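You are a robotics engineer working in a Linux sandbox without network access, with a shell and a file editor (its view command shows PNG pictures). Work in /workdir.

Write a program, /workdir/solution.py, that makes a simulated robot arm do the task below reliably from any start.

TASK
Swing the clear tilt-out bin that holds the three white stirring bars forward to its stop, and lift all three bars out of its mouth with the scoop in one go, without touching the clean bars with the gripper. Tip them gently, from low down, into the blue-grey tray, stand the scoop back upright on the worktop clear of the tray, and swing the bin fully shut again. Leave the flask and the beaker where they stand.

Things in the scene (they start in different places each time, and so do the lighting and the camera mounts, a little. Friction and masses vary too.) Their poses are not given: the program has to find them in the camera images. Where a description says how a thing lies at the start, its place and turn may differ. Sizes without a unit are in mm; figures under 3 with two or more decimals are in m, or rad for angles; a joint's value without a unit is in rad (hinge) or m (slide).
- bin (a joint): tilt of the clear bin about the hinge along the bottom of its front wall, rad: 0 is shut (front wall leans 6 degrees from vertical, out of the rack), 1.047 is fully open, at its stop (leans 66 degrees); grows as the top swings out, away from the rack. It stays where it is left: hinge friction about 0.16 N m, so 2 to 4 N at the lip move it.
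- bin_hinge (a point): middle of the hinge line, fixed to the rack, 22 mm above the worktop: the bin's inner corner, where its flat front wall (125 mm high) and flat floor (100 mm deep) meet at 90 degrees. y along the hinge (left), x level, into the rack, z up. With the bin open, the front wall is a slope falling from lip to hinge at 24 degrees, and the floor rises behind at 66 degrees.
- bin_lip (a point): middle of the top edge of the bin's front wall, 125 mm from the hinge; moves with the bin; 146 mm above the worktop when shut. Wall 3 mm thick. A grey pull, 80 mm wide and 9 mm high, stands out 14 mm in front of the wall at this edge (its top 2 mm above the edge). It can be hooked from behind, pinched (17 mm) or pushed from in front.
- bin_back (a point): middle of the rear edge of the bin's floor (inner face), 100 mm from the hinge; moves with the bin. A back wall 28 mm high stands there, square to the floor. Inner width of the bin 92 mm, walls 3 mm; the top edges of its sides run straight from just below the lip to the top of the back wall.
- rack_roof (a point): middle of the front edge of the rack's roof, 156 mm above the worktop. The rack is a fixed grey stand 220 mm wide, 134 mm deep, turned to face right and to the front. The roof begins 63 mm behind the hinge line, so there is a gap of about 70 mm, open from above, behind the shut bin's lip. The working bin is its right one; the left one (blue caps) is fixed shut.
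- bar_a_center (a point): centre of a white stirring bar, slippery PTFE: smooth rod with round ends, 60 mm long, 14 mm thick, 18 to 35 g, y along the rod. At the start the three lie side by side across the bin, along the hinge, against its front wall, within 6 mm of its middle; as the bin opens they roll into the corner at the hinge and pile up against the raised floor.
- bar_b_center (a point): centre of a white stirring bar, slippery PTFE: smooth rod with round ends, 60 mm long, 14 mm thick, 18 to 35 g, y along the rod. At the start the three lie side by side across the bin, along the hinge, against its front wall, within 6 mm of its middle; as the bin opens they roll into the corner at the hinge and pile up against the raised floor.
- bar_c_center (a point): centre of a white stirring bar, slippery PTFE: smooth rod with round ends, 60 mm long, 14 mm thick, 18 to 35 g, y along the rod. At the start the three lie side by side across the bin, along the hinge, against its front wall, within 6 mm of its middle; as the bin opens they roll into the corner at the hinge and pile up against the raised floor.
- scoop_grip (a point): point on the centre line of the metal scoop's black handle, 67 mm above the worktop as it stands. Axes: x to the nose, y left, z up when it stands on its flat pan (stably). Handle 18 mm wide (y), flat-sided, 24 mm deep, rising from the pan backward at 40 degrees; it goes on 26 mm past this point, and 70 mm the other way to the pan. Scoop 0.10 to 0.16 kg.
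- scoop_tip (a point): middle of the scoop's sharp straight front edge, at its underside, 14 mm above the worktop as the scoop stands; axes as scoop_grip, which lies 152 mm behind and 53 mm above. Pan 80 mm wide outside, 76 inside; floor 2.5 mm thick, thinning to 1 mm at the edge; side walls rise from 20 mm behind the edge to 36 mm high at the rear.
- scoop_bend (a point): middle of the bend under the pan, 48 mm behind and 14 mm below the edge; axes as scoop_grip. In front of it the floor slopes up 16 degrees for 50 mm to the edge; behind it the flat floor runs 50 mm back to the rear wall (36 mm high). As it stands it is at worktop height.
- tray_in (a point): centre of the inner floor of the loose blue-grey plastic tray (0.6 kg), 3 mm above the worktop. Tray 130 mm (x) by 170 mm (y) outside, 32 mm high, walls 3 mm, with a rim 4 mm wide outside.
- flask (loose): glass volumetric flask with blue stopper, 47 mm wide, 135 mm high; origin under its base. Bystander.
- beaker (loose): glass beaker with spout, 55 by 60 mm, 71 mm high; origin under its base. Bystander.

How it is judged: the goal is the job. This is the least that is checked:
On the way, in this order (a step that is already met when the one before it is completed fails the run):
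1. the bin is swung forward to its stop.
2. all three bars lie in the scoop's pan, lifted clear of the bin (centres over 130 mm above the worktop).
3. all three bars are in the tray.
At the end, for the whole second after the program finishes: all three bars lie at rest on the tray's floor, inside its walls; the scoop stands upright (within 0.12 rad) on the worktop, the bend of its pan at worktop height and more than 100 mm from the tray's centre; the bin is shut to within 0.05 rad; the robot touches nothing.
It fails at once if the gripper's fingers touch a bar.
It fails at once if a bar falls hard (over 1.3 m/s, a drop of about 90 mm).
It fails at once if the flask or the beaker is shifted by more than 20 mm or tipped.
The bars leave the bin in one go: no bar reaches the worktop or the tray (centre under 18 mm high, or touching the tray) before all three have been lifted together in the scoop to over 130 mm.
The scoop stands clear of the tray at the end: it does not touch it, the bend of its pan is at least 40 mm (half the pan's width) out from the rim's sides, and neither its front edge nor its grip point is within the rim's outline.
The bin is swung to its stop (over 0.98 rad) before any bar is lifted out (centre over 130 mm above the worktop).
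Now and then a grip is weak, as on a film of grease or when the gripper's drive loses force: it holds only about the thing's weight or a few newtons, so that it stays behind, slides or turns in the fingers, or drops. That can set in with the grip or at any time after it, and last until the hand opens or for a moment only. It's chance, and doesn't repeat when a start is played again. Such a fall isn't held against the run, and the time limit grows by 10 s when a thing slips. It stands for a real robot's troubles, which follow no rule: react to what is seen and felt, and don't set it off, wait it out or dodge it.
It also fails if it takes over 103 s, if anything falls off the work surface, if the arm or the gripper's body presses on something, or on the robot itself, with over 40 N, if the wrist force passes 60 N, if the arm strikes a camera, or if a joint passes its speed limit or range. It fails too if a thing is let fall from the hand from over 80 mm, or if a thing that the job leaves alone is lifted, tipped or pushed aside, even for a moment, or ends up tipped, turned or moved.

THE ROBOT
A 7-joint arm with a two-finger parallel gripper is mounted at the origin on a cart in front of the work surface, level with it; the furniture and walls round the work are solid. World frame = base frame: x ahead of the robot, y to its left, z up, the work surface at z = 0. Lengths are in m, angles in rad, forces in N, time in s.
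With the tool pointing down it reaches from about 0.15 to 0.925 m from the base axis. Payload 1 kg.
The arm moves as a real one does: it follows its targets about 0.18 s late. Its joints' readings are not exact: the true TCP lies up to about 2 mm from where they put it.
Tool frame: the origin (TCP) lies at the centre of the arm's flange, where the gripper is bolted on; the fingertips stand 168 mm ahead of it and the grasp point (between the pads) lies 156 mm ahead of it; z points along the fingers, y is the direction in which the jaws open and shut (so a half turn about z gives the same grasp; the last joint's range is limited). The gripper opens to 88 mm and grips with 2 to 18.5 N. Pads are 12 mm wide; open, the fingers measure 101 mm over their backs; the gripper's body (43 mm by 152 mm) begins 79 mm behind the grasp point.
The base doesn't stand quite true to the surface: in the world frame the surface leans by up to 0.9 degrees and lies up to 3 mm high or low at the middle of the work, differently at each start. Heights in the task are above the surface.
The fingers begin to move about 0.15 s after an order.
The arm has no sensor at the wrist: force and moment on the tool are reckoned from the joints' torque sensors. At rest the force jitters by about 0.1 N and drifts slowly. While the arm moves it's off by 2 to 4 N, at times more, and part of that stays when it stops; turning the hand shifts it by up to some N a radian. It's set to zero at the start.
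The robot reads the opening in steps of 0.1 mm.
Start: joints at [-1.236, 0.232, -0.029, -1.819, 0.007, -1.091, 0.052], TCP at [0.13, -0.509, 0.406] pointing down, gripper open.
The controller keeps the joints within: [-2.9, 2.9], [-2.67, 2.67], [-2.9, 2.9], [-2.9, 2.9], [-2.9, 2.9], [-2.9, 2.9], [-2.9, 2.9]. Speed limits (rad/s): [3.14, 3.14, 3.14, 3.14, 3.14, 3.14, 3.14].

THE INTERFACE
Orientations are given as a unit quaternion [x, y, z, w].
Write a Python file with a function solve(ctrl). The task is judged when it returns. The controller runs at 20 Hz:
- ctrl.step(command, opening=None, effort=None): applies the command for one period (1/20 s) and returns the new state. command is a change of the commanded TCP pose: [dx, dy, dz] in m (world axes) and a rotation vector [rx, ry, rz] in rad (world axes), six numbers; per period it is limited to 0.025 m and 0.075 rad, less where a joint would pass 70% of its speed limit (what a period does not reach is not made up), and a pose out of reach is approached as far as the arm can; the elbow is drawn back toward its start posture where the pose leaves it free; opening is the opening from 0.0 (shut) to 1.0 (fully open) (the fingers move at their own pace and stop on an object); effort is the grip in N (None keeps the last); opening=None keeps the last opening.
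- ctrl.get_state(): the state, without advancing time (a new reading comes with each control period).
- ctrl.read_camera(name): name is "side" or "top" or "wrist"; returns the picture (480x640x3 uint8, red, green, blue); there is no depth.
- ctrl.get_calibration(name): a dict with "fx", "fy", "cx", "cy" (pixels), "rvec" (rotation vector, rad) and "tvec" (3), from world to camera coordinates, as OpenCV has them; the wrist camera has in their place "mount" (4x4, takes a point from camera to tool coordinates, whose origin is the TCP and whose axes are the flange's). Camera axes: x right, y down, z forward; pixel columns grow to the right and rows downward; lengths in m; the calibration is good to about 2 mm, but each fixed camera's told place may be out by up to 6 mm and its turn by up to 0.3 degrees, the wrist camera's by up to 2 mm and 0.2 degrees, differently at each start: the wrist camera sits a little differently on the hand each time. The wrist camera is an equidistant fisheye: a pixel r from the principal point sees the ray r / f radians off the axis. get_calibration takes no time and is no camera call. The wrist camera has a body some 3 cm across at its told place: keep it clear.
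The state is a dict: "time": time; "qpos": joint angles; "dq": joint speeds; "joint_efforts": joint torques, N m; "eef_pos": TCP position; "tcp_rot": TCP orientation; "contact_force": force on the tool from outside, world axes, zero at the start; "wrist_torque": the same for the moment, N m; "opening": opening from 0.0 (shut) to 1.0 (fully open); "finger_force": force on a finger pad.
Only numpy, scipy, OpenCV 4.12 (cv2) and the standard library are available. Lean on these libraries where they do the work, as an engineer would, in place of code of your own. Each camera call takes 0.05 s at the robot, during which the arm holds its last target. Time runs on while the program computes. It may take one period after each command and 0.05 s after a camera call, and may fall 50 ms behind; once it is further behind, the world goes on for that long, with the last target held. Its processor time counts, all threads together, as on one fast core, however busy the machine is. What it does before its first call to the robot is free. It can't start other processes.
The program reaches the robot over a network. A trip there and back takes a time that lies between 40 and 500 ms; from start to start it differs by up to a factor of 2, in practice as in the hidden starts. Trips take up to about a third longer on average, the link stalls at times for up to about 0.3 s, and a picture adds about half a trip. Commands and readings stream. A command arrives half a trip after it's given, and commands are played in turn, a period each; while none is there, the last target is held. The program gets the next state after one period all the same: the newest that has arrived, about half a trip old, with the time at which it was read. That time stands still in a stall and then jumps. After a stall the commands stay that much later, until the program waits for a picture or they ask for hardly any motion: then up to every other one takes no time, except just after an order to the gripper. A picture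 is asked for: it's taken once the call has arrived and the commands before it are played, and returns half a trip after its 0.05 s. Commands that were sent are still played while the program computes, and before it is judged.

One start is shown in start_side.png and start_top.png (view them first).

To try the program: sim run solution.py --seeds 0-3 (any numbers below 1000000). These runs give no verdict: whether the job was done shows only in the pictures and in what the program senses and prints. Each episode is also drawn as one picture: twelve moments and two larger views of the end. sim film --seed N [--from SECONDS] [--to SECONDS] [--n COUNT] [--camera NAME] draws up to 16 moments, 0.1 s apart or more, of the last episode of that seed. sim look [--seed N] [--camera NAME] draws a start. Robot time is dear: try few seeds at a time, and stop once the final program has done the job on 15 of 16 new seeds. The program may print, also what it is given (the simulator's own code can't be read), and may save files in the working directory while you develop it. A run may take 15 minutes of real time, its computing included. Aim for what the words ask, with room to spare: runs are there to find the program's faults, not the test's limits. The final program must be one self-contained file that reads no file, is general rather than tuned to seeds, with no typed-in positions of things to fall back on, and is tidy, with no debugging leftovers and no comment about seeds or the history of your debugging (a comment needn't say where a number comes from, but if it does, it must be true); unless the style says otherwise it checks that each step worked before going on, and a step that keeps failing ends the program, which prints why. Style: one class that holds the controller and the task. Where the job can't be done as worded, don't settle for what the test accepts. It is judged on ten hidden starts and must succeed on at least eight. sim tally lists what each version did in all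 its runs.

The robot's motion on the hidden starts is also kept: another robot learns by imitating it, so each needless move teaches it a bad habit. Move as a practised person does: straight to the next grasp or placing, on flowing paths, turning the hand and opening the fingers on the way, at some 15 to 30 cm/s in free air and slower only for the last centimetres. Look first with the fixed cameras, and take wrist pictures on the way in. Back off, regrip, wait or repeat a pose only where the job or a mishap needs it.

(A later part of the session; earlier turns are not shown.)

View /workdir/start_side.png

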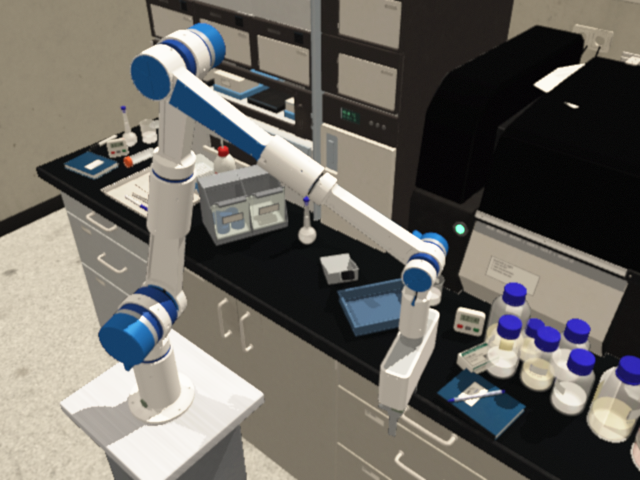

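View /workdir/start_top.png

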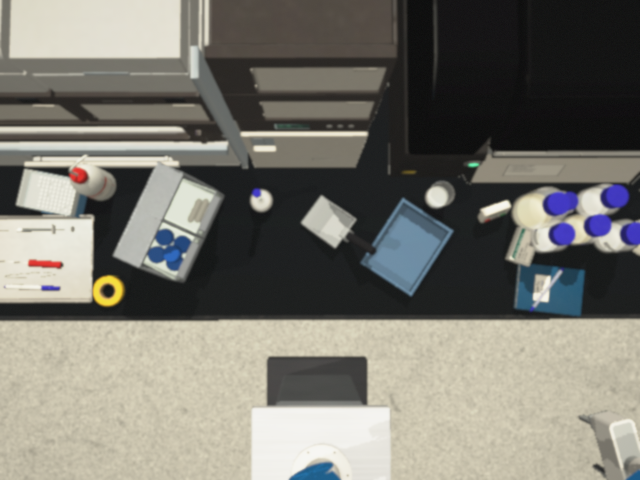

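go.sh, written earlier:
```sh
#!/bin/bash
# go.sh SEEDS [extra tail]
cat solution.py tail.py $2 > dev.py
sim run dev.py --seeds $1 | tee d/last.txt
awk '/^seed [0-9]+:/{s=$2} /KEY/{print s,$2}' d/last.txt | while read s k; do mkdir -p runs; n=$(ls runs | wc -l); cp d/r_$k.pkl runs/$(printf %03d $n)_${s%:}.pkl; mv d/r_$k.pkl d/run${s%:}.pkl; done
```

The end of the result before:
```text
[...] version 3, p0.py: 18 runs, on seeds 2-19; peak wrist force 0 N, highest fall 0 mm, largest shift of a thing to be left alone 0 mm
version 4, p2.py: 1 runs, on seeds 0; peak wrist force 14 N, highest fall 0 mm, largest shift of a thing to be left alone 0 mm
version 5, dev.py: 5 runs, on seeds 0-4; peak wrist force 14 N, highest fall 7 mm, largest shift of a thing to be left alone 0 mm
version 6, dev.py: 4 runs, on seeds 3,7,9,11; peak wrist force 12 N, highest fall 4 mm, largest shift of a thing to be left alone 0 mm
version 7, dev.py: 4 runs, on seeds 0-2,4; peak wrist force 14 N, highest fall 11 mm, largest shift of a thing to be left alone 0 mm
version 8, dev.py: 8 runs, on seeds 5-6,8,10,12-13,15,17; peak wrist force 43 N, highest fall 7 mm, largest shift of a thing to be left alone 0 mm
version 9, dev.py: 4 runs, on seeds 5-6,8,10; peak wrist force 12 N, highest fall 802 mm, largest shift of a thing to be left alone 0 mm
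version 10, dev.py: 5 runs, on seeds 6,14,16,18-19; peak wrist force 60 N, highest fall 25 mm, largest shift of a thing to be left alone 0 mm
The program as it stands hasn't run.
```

```bash
cd /workdir && sed -n 330,720p solution.py
```

```text


def bars_in_pan(view, scoop):
    """The bars that show in the pan as bright ridges, each as (mm behind the edge, turn from crosswise).

    A bar lying along the rear wall is hidden by it.
    """
    xs, ys = np.mgrid[-108:13, -60:61]
    points = np.dstack([xs, ys, np.interp(xs, [-48, 0], [-2, 10])]) * MM
    pan = pick(view.image[..., 2], project(view, apply(scoop, points))).astype(np.float32)
    inside = ((xs > -82) & (xs < -9) & (abs(ys) < 35)).astype(np.uint8)
    pan /= np.median(pan[inside > 0]) + 1
    turns, ridges = np.arange(-90, 90, 10), []
    for turn in turns:
        spin = cv2.getRotationMatrix2D((60, 60), float(turn), 1)
        turned = cv2.blur(cv2.warpAffine(pan, spin, pan.shape), (5, 1))
        dark = cv2.erode(turned, np.ones((3, 1)))
        relief = (turned - np.maximum(np.roll(dark, 7, 0), np.roll(dark, -7, 0))) * cv2.warpAffine(inside, spin, pan.shape)
        ridge = cv2.blur((relief / .04).clip(-.5, 1), (45, 1))
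        ridges.append(cv2.warpAffine(ridge, spin, pan.shape, flags=cv2.WARP_INVERSE_MAP | cv2.INTER_LINEAR))
    ridges, bars = np.array(ridges), []
    ridges += .05 * ndimage.uniform_filter(ridges, 3)  # of equally good places, the middle one
    while ridges.max() > .92:
        k, i, j = np.unravel_index(ridges.argmax(), ridges.shape)
        bars.append((-xs[i, j], turns[k]))
        across_bar = (xs - xs[i, j]) * np.cos(turns[k] * DEG) - (ys - ys[i, j]) * np.sin(turns[k] * DEG)
        ridges[:, abs(across_bar) < 9] = 0
    return bars


def count_in_tray(view, tray, scoop=None):
    """Bars in the tray, by the white area on its blue floor; a scoop over the tray is masked out."""
    xs, ys = np.arange(-61, 62), np.arange(-81, 82)
    px = project(view, apply(tray, np.stack(np.broadcast_arrays(xs[:, None], ys, 10), -1) * MM))
    r, _, b = pick(view.image, px).astype(float).transpose(2, 0, 1)
    seen = np.ones(view.image.shape[:2], np.uint8)
    if scoop is not None:
        outline = project(view, apply(scoop, lattice([1.5, -50, -110, -110], [-44, 44], [0, 10, 25, -14])))
        cv2.fillConvexPoly(seen, cv2.convexHull(outline.astype(np.int32)), 0)
    seen = (pick(seen, px) > 0) & (b > 40)
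    redness = r / (b + 1)
    if not seen.any():
        return 0
    white = seen & (redness > (np.percentile(redness[seen], 35) + 1) / 2)
    return round(cv2.morphologyEx(white.astype(np.uint8), cv2.MORPH_OPEN, np.ones((6, 6))).sum() / BAR_AREA + .15)


def box(T, x0, x1, y0, y1):
    """The cells of the plan under a rectangle in the frame T."""
    corners = apply(T, [(x0, y0, 0), (x1, y0, 0), (x1, y1, 0), (x0, y1, 0)])
    cells = np.round((corners - PLAN[0, 0])[:, 1::-1] / CELL).astype(np.int32)
    return cv2.fillConvexPoly(np.zeros(PLAN.shape[:2], np.uint8), cells, 1) > 0


def tray_box(tray, margin=0.):
    x, y = TRAY_OUTSIDE + margin
    return box(tray, -x, x, -y, y)


def map_heights(view, rack, tray, scoop):
    """How high things may stand round each cell of the plan, and where the dark worktop is bare."""
    light = plan_colours(view, 0).max(0)
    taken = light > np.percentile(light[box(scoop, -.15, .05, -.1, .1)], 30) + 45
    taken &= ~box(scoop, -.19, .008, -.05, .05) & ~tray_box(tray, .012)
    labels, _ = ndimage.label(cv2.morphologyEx(taken.astype(np.uint8), cv2.MORPH_OPEN, np.ones((3, 3))))
    floor = np.isin(labels, labels[0][labels[0] > 0])  # what reaches back to the robot lies off the worktop
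    heights = TALL * ((labels > 0) & ~floor)
    heights[tray_box(tray)] = TRAY_TOP
    heights[box(rack, -.125, -.07, -.05, .05)] = .085
    heights[box(rack, -.07, 0, -.05, .05)] = .12
    heights[box(rack, -.01, .13, -.055, .165)] = ROOF_Z
    disc = cv2.getStructuringElement(cv2.MORPH_ELLIPSE, (13, 13))
    bare = cv2.dilate(((heights > 0) | floor).astype(np.uint8), disc, iterations=2) == 0
    return cv2.dilate(heights, disc), bare


# ---------------------------------------------------------------- the job

class BarTransfer:
    """Holds the controller and does the job."""

    def __init__(self, ctrl):
        self.ctrl = ctrl
        self.state = ctrl.get_state()
        self.target = self.measured()  # the commanded tool pose
        self.rack = self.tray = self.scoop = None  # where they stand
        self.heights = self.bare = None  # layers of the plan
        self.bias = np.zeros(2)  # where the wrist camera finds things, less where the top camera does
        self.scoop_foot = None  # a point of the worktop, under the scoop as it first stood
        self.held = None  # the scoop in the tool's frame while it is gripped
        self.weak_for = 0.  # how long the grip has felt weak
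        self.bars = "bin"  # where the bars are: "bin", "pan" or "tray"
        self.counted = False  # whether all three have been seen in the tray

    def run(self):
        self.survey()
        self.open_bin()
        mishaps = 0
        while True:
            try:
                if mishaps:
                    self.recover()
                self.use_scoop()
                break
            except Mishap as mishap:
                print(f"At {self.state['time']:.1f} s: {mishap}")
                mishaps += 1
                if mishaps > 4:
                    raise
        self.shut_bin()
        if not self.counted and count_in_tray(self.look_from_top(), pose(*-self.bias) @ self.tray) < 3:
            raise Trouble("not all three bars can be seen in the tray")

    def use_scoop(self):
        if self.held is None:
            if self.bars == "tray" and self.stands_clear(self.scoop):
                return
            self.grip_scoop()
        if self.bars == "bin":
            self.scoop_bars()
        if self.bars == "pan":
            self.pour_bars()
        self.stand_scoop()

    # ------------------------------------------------------------ moving

    def measured(self):
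        T = pose(*self.state["eef_pos"])
        T[:3, :3] = Rotation.from_quat(self.state["tcp_rot"]).as_matrix()
        return T

    def step(self, target, opening=None, effort=None):
        self.state = self.ctrl.step(twist(self.target, target), opening, effort)
        self.target = target
        self.weak_for = 0 if self.grip_is_firm() else self.weak_for + PERIOD

    def wait(self, seconds, until=lambda: False, opening=None, effort=None):
        """Hold still for so long, or until the condition is met; says whether it was."""
        for _ in range(round(seconds / PERIOD)):
            self.step(self.target, opening, effort)
            if until():
                return True
        return False

    def move(self, frame, legs, blend=.45, opening=None, watch=None):
        """Carry a frame on the tool through legs of (pose, speed), rounding the corners over `blend` seconds.

        watch is a test of the grip: the move breaks off when it fails, or when the scoop meets something hard.
        """
        to_tool, tool, q = inv(frame), self.target, self.state["qpos"]
        points, times = [coords(tool @ frame)], [0.]
        for goal, speed in legs:
            change = coords(goal) - points[-1]
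            change[3:] = wrap(change[3:])
            length, turn = np.linalg.norm(change[:3]), np.linalg.norm(change[3:])
            pieces = int(max(length / .04, turn / .15)) + 1
            for _ in range(pieces):
                points.append(points[-1] + change / pieces)
                before, tool = tool, pose(*points[-1]) @ to_tool
                dq = joint_step(q, before, tool)
                q = q + dq
                times.append(times[-1] + max(length / pieces / speed, turn / pieces / min(1., 8 * speed),
                                             abs(dq).max() / JOINT_SPEED, 1e-3))
        window = np.hanning(round(blend / PERIOD) + 2)[1:-1]
        clock = np.arange(2 - len(window), np.ceil(times[-1] / PERIOD) + len(window)) * PERIOD
        path = [np.convolve(np.interp(clock, times, c), window / window.sum(), "valid") for c in np.transpose(points)]
        force = self.state["contact_force"]
        for p in np.transpose(path):
            self.step(pose(*p) @ to_tool, opening)
            if watch and not watch():
                raise Mishap("the fingers have lost their hold on the scoop")
            if watch and np.linalg.norm(self.state["contact_force"] - force) > 20:
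                self.move(np.eye(4), [(pose(z=.01) @ self.measured(), FAST)], .1)
                raise Mishap("the scoop has run into something")

    def on_plan(self, layer, points):
        """A layer of the plan under points in the world."""
        cells = np.round((points[..., :2] - self.bias - PLAN[0, 0, :2]) / CELL).astype(int)
        return layer[cells[..., 0].clip(0, len(PLAN_X) - 1), cells[..., 1].clip(0, len(PLAN_Y) - 1)]

    def route(self, frame, goal, hull, speed=FAST):
        """Legs straight to the goal, arched just enough to take the hull over what stands between."""
        start = coords(self.target @ frame)
        change = coords(goal) - start
        change[3:] = wrap(change[3:])
        share = np.linspace(0, 1, 21)
        line = np.array([pose(*p) for p in start + np.outer(share, change)])
        points = apply(line, hull)
        under = self.on_plan(self.heights, points)
        lift = np.where(under > 0, under + .022 - points[..., 2], 0).max(1).clip(0)
        corners = cv2.convexHull(np.float32(np.c_[np.r_[0, share, 1], np.r_[-1, lift, -1]]), returnPoints=False)
        arch = [k - 1 for k in sorted(corners.ravel())[1:-1] if lift[k - 1] > 0]
        return [(pose(z=lift[k]) @ line[k], speed) for k in arch] + [(goal, speed)]

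    def carry(self, goal, speed=FAST, hull=SCOOP_HULL):
        """The route for the scoop in the hand."""
        return self.route(self.held, goal, np.r_[hull, apply(inv(self.held) @ HAND, HAND_HULL)], speed)

    def at_rack(self, x, y, z, pitch=0.):
        """A pose given in mm and degrees in the rack's frame."""
        return self.rack @ pose(x * MM, y * MM, z * MM, pitch=pitch * DEG)

    # ------------------------------------------------------------ seeing

    def look(self, settle=True):
        """A wrist picture, by default once the arm has caught up with its target."""
        def lag():
            return np.linalg.norm(self.state["eef_pos"] - self.target[:3, 3])

        if settle:
            self.wait(1.2, lambda: lag() < 3.5 * MM)
        image = self.ctrl.read_camera("wrist")
        self.state = self.ctrl.get_state()
        if settle and lag() > 2.5 * MM and abs(self.state["dq"]).max() < .02:
            self.target = self.measured()  # the controller has cut some commands short
        return make_view(image, self.ctrl.get_calibration("wrist"), self.measured())

    def look_from_top(self):
        return make_view(self.ctrl.read_camera("top"), self.ctrl.get_calibration("top"))

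    def survey(self):
        view = self.look_from_top()
        self.rack, self.tray, self.scoop = find_rack(view), find_tray(view), find_scoop(view)
        self.heights, self.bare = map_heights(view, self.rack, self.tray, self.scoop)

    def correct_bias(self, change):
        self.bias = self.bias + change
        self.tray, self.scoop = pose(*change) @ self.tray, pose(*change) @ self.scoop

    def worktop(self, x, y):
        """The worktop's height: the flattest plane through where the rack and the scoop were seen to stand."""
        foot = self.rack[:3, 3] - (0, 0, HINGE_Z)
        along = self.scoop_foot - foot
        return foot[2] + along[2] * ((x, y) - foot[:2]) @ along[:2] / (along[:2] @ along[:2])

    def see_rack(self):
        """Take the rack's pose from a wrist picture of the shut bin."""
        view = self.look()
        samples = np.r_[apply(bin_frame(0), BIN_SHUT), RACK_FIXED]
        levels = [pose(z=z) @ self.rack for z in (-.005, 0, .005)]
        start, _ = search(view, thinned(samples, 2), shifted(levels, .016, .002), blur=2.)
        rack, share = fit_pose(view, samples, start, [.004] * 3 + [.03, .005, .005], (8, 4, 2))
        if share < .5:
            raise Trouble("the wrist camera does not show the shut bin")
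        self.correct_bias((rack - self.rack)[:2, 3])
        self.rack = rack

    def see_bin(self, samples, expected):
        """The bin's angle and the rack's pose in a wrist picture."""
        view = self.look()
        angles = np.clip(expected + np.arange(-.6, .6, .015), 0, STOP)
        found, _ = search(view, samples, np.array([self.rack @ bin_frame(a) for a in np.unique(angles)]))
        angle = -coords(inv(self.rack) @ found)[4] - LEAN

        def model(x):
            return apply(self.rack @ pose(*x[:6]), np.r_[apply(bin_frame(x[6]), samples), RACK_FIXED])

        x, share = fit(view, model, np.r_[np.zeros(6), angle], [.002] * 3 + [.01, .004, .004, .03])
        if share < .35:
            raise Trouble("the wrist camera does not show the bin where it should be")
        return x[6], self.rack @ pose(*x[:6])

    def see_scoop(self, expected):
        """The loose scoop's pose in a wrist picture, or None. It may lie tilted on something."""
        view = self.look()
        levels = [pose(z=z) @ expected for z in (-.005, 0, .005)]
        start, _ = search(view, SCOOP_SKETCH, shifted(levels, .012, .002), blur=2.)
        scoop, share = fit_pose(view, SCOOP_EDGES, start, [.004] * 3 + [.05, .005, .005], (8, 4, 2))
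        if share > .8:
            return scoop
        x, y, _, yaw = coords(expected)[:4]
        ground = 0. if self.scoop_foot is None else self.worktop(x, y)
        lies = [pose(x, y, ground + raised, yaw + turn * DEG) @ resting(dip * DEG)
                for raised in (0, .008, .016, .024, .032) for turn in (-12, -6, 0, 6, 12) for dip in range(-20, 51, 10)]
        start, _ = search(view, SCOOP_SKETCH, shifted(lies, .028, .004), blur=2.5)
        tilted, tilted_share = fit_pose(view, SCOOP_EDGES, start, [.01] * 3 + [.1] * 3, (10, 6, 4, 2))
        if tilted_share > max(share, .7) and apply(tilted, KEEL)[:, 2].min() > ground - .008:
            return tilted
        return scoop if share > .6 else None

    def see_held(self, view, give=.3 * MM):
        """Update how the scoop lies in the hand, where it can only turn and slide between the pads.

        give is how far it is likely to have shifted. Says whether the picture shows it.
        """
        pads = view.tool @ HAND @ PADS

        def best_of(lies, spread):
            start, _ = search(view, SCOOP_SKETCH, pads @ lies, either_way=True)
            start = inv(pads) @ start
            x, share = fit(view, lambda x: apply(pads @ pose(*x) @ start, SCOOP_EDGES), np.zeros(6),
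                           spread, (6, 3, 2), either_way=True)
            return share, pose(*x) @ start

        before = inv(HAND @ PADS) @ self.held
        share, scoop = best_of(np.array([pose(pitch=a) @ before for a in np.arange(-6, 8, .4) * DEG]),
                               [give, give, give, 10 * give, .02, 4 * give])
        if share < .7:
            grasp = GRASP @ PADS
            handle = pose(*grasp[:3, 3], pitch=HANDLE_SLOPE)
            slides = [pose(along, 0, up) @ inv(handle) for along in np.arange(-.03, .051, .003)
                      for up in np.arange(-.015, .016, .003)]
            turns = np.array([inv(grasp) @ handle @ pose(pitch=a) for a in np.arange(-24, 96, 1.5) * DEG])
            wide = best_of((turns[:, None] @ np.array(slides)).reshape(-1, 4, 4), [.001, .001, .001, .01, .03, .004])
            if wide[0] > share + .12:
                share, scoop = wide
        if share > .52:
            self.held = HAND @ PADS @ scoop
        return share > .52

    def handle_in_fingers(self):
        return self.state["opening"] > .6 * HANDLE_OPENING

    def grip_is_firm(self):
        return self.handle_in_fingers() and self.state["finger_force"] > .7 * GRIP_FORCE

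    def held_within(self, allowed):
        """Whether the scoop has turned by at most so many degrees, and hardly slid, since it was gripped."""
        change = twist(GRASP @ PADS, inv(self.held) @ HAND @ PADS)
        return np.linalg.norm(change[3:]) < allowed * DEG and np.linalg.norm(change[:3]) < .015

    def check_grip(self, view, allowed, give=.3 * MM):
        if not (self.grip_is_firm() and self.see_held(view, give)):
            raise Mishap("the scoop has slipped from the grip")
        if not self.held_within(allowed):
            raise Mishap("the scoop has turned or slid in the fingers")

    # ------------------------------------------------------------ the bin

    def hook(self, angle):
        """The shut fingers, pointing down, against the inside of the front wall near the lip."""
        return self.rack @ pose(*apply(bin_frame(angle), (0, .012, .112)) + (FINGER_HALF, 0, 0))

    def open_bin(self):
        above = self.at_rack(-50, 5, 160)
        midway = (coords(self.target @ HAND) + coords(above)) / 2
        midway[0] = max(midway[0], .7 * above[0, 3])  # round the robot's own base
        midway[2] = max(midway[2], TALL + .07)
        self.move(HAND, [(pose(*midway), .3), (above, .3)], .6, opening=0.)
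        self.see_rack()

        angle, legs = 0., [(self.at_rack(10, 12, 150), BRISK), (self.at_rack(8, 12, 112), .12)]
        for beyond in (.04, .06, .08):
            legs += [(self.hook(a), .09) for a in np.linspace(angle, STOP - .06, 12)]
            self.move(HAND, legs + [(self.hook(STOP + beyond), .035)], .25)
            self.wait(.1)
            self.move(HAND, [(self.at_rack(-103, 10, 80), BRISK), (self.at_rack(-110, 0, 115, -5), BRISK)], .3)
            angle, self.rack = self.see_bin(BIN_OPEN, STOP)
            if angle > STOP - .02:
                return
            angle -= .1
            legs = [(pose(z=.03) @ self.hook(angle), BRISK)]
        raise Trouble("the bin does not swing to its stop")

    def push(self, angle):
        """The shut fingers, slanting forward, against the front of the pull."""
        slant = pose(pitch=-22 * DEG)
        corners = apply(inv(slant) @ bin_frame(angle), [(-.017, 0, .118), (-.017, 0, .127)])
        return self.rack @ slant @ pose(corners[:, 0].min() - FINGER_HALF, PUSH_Y, corners[:, 2].mean() - .013)

    def shut_bin(self):
        angle = STOP
        for beyond in (.02, .045, .07):
            before = self.push(angle) @ pose(-.022)
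            legs = self.route(HAND, before @ pose(z=.03), HAND_HULL) if angle == STOP else []
            legs += [(before, BRISK)] + [(self.push(a), .1) for a in np.linspace(angle, .07, 12)]
            self.move(HAND, legs + [(self.push(-beyond), .04)], .35, opening=0.)
            self.move(HAND, [(self.at_rack(-55, 20, 128, -21), BRISK), (self.at_rack(-55, 12, 160, -15), BRISK)], .3)
            angle, _ = self.see_bin(BIN_SHUT, 0.)
            if angle < .025:
                return
        raise Trouble("the bin does not shut")

    # ------------------------------------------------------------ the scoop

    def approach_scoop(self):
        """Bring the open hand to where it looks along the scoop, and find the scoop from there."""
        above = self.scoop @ GRASP @ pose(z=.075)
        if np.linalg.norm(twist(self.target @ HAND, above)[:3]) > .025:
            self.move(HAND, self.route(HAND, above, HAND_HULL), opening=AJAR)
        return self.see_scoop(self.scoop)

    def grip_scoop(self):
        if self.scoop_foot is None:
            scoop = self.approach_scoop()
            if scoop is None:
                raise Trouble("the wrist camera does not show the scoop")
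            self.correct_bias((scoop - self.scoop)[:2, 3])
            self.scoop, self.scoop_foot = scoop, scoop[:3, 3] - (0, 0, TIP_Z)
        grasp = self.scoop @ GRASP
        self.move(HAND, [(grasp @ pose(z=.045), BRISK), (grasp @ pose(z=.02), BRISK), (grasp, .08)], .3)
```

```bash
cd /workdir && ./go.sh 100-103 | sed 's/array//g; s/  */ /g' | grep -v -e KEY -e printed
```

```text
seed 100: ran (38.27 s, 0.32 s of it while the program computed)
 peaks (forces smoothed over 0.04 s; joint_speed as a share of its limit): {'wrist_N': 11.78, 'joint_speed': 0.46}
 8.5 see_bin (1.044, ([-0.8, -0.8, 0.2]), 0.78)
 11.2 see_scoop (([-3.8, -2.1, 1.8]), ([102.5, -0. , 0.1]), 1.0)
 13.4 see_held (True, ([-1.1, 0.7, 1.1]), ([ 0.2, -0.6, -0.3]), 0.97, [])
 15.9 see_held (True, ([-1.3, 0.7, 1.3]), ([ 0.2, -0.5, -0.4]), 0.97, [])
 22.2 see_held (True, ([-1.1, 1. , 1.3]), ([ 0.1, -0.5, -0.2]), 0.93, [(73, 0), (58, 0)])
 27.9 see_held (True, ([-1.2, 1. , 1.3]), ([ 0.1, -1.6, -0. ]), 0.99, [])
 27.9 pour_bars True
 31.9 see_scoop (([-0.1, -1. , -0.1]), ([29.9, 0.2, 0. ]), 1.0)
 36.9 see_bin (0.001, ([ 0.3, -0.2, -0. ]), 0.99)
 DONE
 q6max -0.12 q7min -2.42 q3max 0.50
seed 101: ran (37.17 s, 0.28 s of it while the program computed)
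 peaks (forces smoothed over 0.04 s; joint_speed as a share of its limit): {'wrist_N': 12.31, 'joint_speed': 0.41}
 8.2 see_bin (1.047, ([-1. , 0.1, 0.1]), 0.71)
 11.4 see_scoop (([-9.2, -3.5, 2.4]), ([36.1, -0.1, -0.2]), 1.0)
 13.5 see_held (True, ([-0.6, 1.1, 1. ]), ([ 0.6, -0.4, -1.2]), 0.97, [])
 15.5 see_held (True, ([-0.8, 1.1, 1.3]), ([ 0.8, -0.2, -1.3]), 0.96, [(12, 0)])
 21.8 see_held (True, ([-0.8, 1.4, 1.3]), ([ 0.6, -2.4, -0.9]), 0.85, [(74, 0), (60, 0)])
 27.1 see_held (True, ([-0.7, 1.5, 1.4]), ([ 0.5, -3.1, -0.6]), 1.0, [])
 27.1 pour_bars True
 30.8 see_scoop (([0.4, 1. , 1.8]), ([30.5, -0.2, -0.3]), 1.0)
 35.8 see_bin (0.001, ([ 0.9, -1.3, 0.4]), 1.0)
 DONE
 q6max -0.37 q7min -1.95 q3max 0.50
seed 102: ran (38.74 s, 0.57 s of it while the program computed)
 peaks (forces smoothed over 0.04 s; joint_speed as a share of its limit): {'wrist_N': 13.65, 'joint_speed': 0.49}
 8.0 see_bin (1.05, ([-0.7, 0.4, -0.1]), 0.76)
 10.6 see_scoop (([-4.8, -1. , -1.3]), ([68.6, -0.1, -0. ]), 1.0)
 12.8 see_held (True, ([0.2, 0.7, 1.6]), ([ 0.3, -0.5, -0.7]), 0.96, [])
 15.4 see_held (True, ([0.2, 0.8, 2. ]), ([ 0.4, -0.3, -0.8]), 0.82, [])
 21.7 see_held (True, ([-2.3, 0.9, 4.4]), ([ 0.2, -12.2, -0.4]), 0.89, [(51, 0), (65, 0), (36, 0), (81, 0)])
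 28.2 see_held (True, ([-2.4, 1.1, 4.2]), ([ 0.1, -13.3, -0.3]), 0.97, [])
 28.2 pour_bars True
 32.0 see_scoop (([-0.8, -1. , 1.3]), ([29.9, -0.1, -0. ]), 1.0)
 37.3 see_bin (0.003, ([-0.4, -1.2, 0.3]), 0.99)
 DONE
 q6max -0.09 q7min -2.45 q3max 0.50
seed 103: ran (36.67 s, 0.33 s of it while the program computed)
 peaks (forces smoothed over 0.04 s; joint_speed as a share of its limit): {'wrist_N': 11.67, 'joint_speed': 0.37}
 8.8 see_bin (1.048, ([-0.3, 0.2, -0.1]), 0.76)
 11.5 see_scoop (([-6.2, -5.2, -1. ]), ([39.5, -0.2, -0.1]), 1.0)
 13.6 see_held (True, ([-0.4, 1.6, 1. ]), ([ 0.6, -0.6, -1.3]), 0.97, [])
 15.6 see_held (True, ([-0.6, 1.8, 1.1]), ([ 0.6, -0.5, -1.4]), 0.97, [])
 22.0 see_held (True, ([-0.6, 2.4, 1.1]), ([ 0.4, -1.7, -0.8]), 0.96, [(73, 0), (59, 0)])
 27.2 see_held (True, ([-0.6, 2.3, 1.2]), ([ 0.3, -2.1, -0.5]), 1.0, [])
 27.2 pour_bars True
 30.2 see_scoop (([-0.2, 0. , 0.2]), ([59.9, -0.1, -0.1]), 1.0)
 35.3 see_bin (0.001, ([ 0.1, -1.2, 0.4]), 0.99)
 DONE
 q6max -0.42 q7min -2.24 q3max 0.50
seed 100 drawn, picture: /workdir/pics/film_56_100.png
seed 101 drawn, picture: /workdir/pics/film_56_101.png
seed 102 drawn, picture: /workdir/pics/film_56_102.png
seed 103 drawn, picture: /workdir/pics/film_56_103.png
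4 run
```

View /workdir/pics/film_56_102.png

```bash
cd /workdir && cat w1.py | head -3; cat show.py sh2.py lg.py; python3 show.py 102
```

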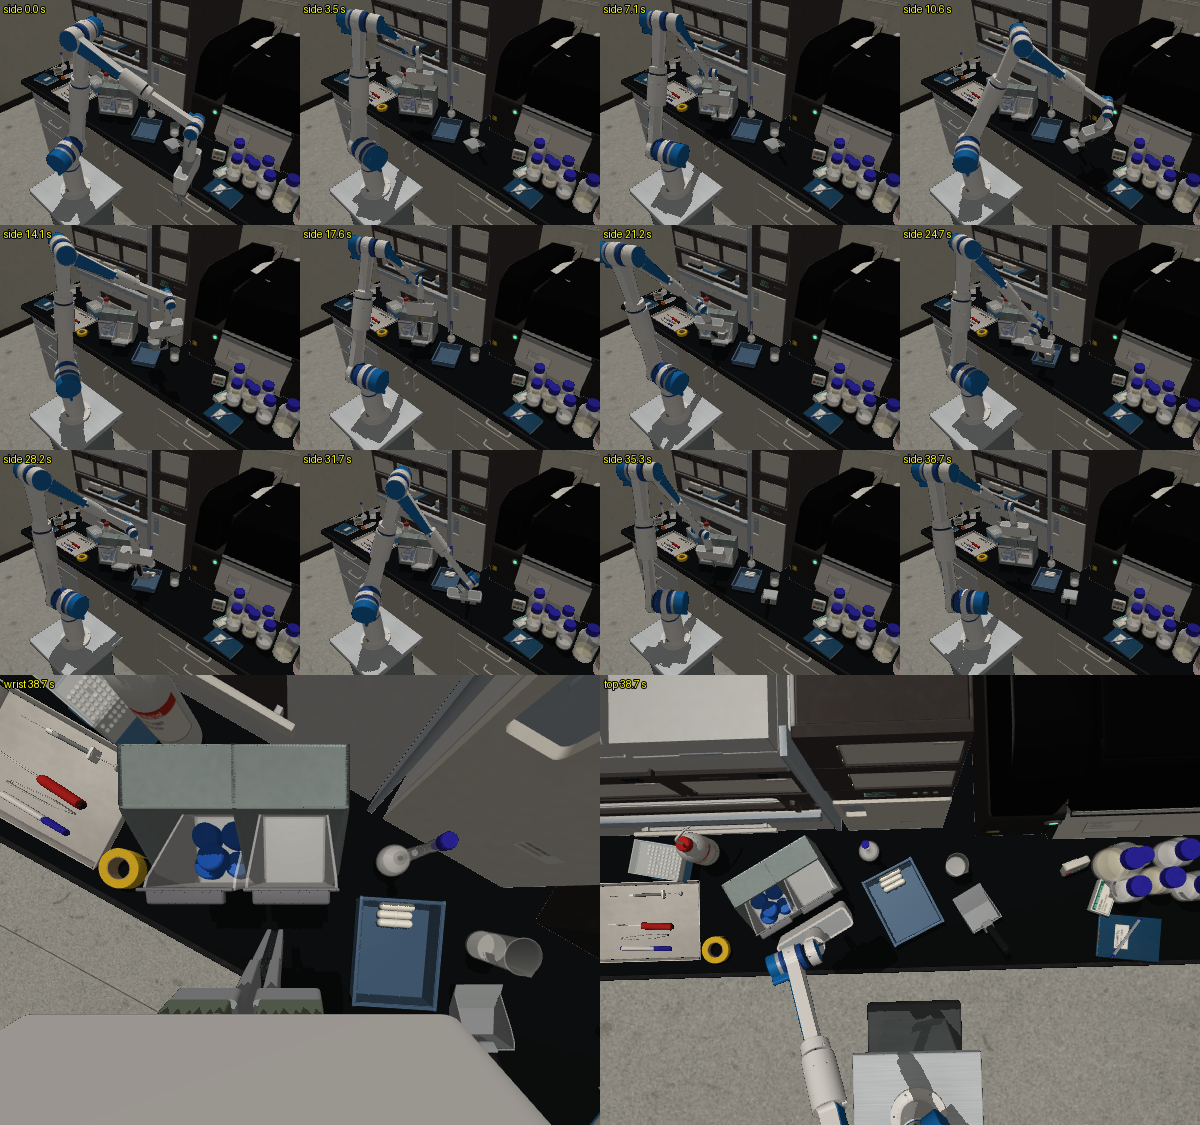

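```text

_CASES={'0.030197':('scoop_bars',3.6,99,0),'0.014792':('scoop_bars',5.8,.4,2),'0.032141':('scoop_bars',2.3,.1,0),'0.022800':('pour_bars',3.6,99,0),'0.009736':('pour_bars',.8,.03,0)}
_st=_Rec.step
import sys; from u import *
d=pickle.load(open(f'd/run{sys.argv[1]}.pkl','rb'))
im=[]
for p in d['pics']:
    i=p['im'].copy(); cv2.putText(i,'%s %.1f'%(p['tag'],p['st']['time']),(5,470),0,.7,(255,0,0),2); im.append(i)
while len(im)%3: im.append(im[0]*0)
cv2.imwrite('m.png',np.vstack([np.hstack(im[i:i+3]) for i in range(0,len(im),3)])[...,::-1])
import sys; from u import *
im=[]
for a in sys.argv[1:]:
    s,ks=a.split(':'); P=pickle.load(open(f'd/run{s}.pkl','rb'))['pics']
    for k in ks.split(','):
        p=P[int(k)]; i=p['im'].copy(); cv2.putText(i,'%s %s %.1f'%(s,p['tag'],p['st']['time']),(5,470),0,.7,(255,0,0),2); im.append(i)
while len(im)%3: im.append(im[0]*0)
cv2.imwrite('m.png',np.vstack([np.hstack(im[i:i+3]) for i in range(0,len(im),3)])[...,::-1])
import sys; from u import *; from solution import *
np.set_printoptions(suppress=True,precision=1,linewidth=170)
d=pickle.load(open(f'd/run{sys.argv[1]}.pkl','rb')); tag=sys.argv[2]; k=int(sys.argv[3]) if len(sys.argv)>3 else 2
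P=[p for p in d['pics'] if p['tag']==tag][-1]['job']; K=P['rack']; H=P['held'] if P['held'] is not None else HAND
for s,T,t in [x for x in d['log'] if x[2]==tag][::k]:
    M=pose(*s['eef_pos']);M[:3,:3]=Ro.from_quat(s['tcp_rot']).as_matrix()
    c=coords(inv(K)@M@H); b=apply(inv(bin_frame(STOP)),c[:3])
    print('%.2f'%s['time'],'vyu',b*1000,'z %.0f'%((M@H)[2,3]*1000),c[3:]/DEG,'F',K[:3,:3].T@s['contact_force'],round(s['opening'],3),round(s['finger_force'],1),'dq',abs(s['dq']).max().round(2),s['qpos'][4:])
```

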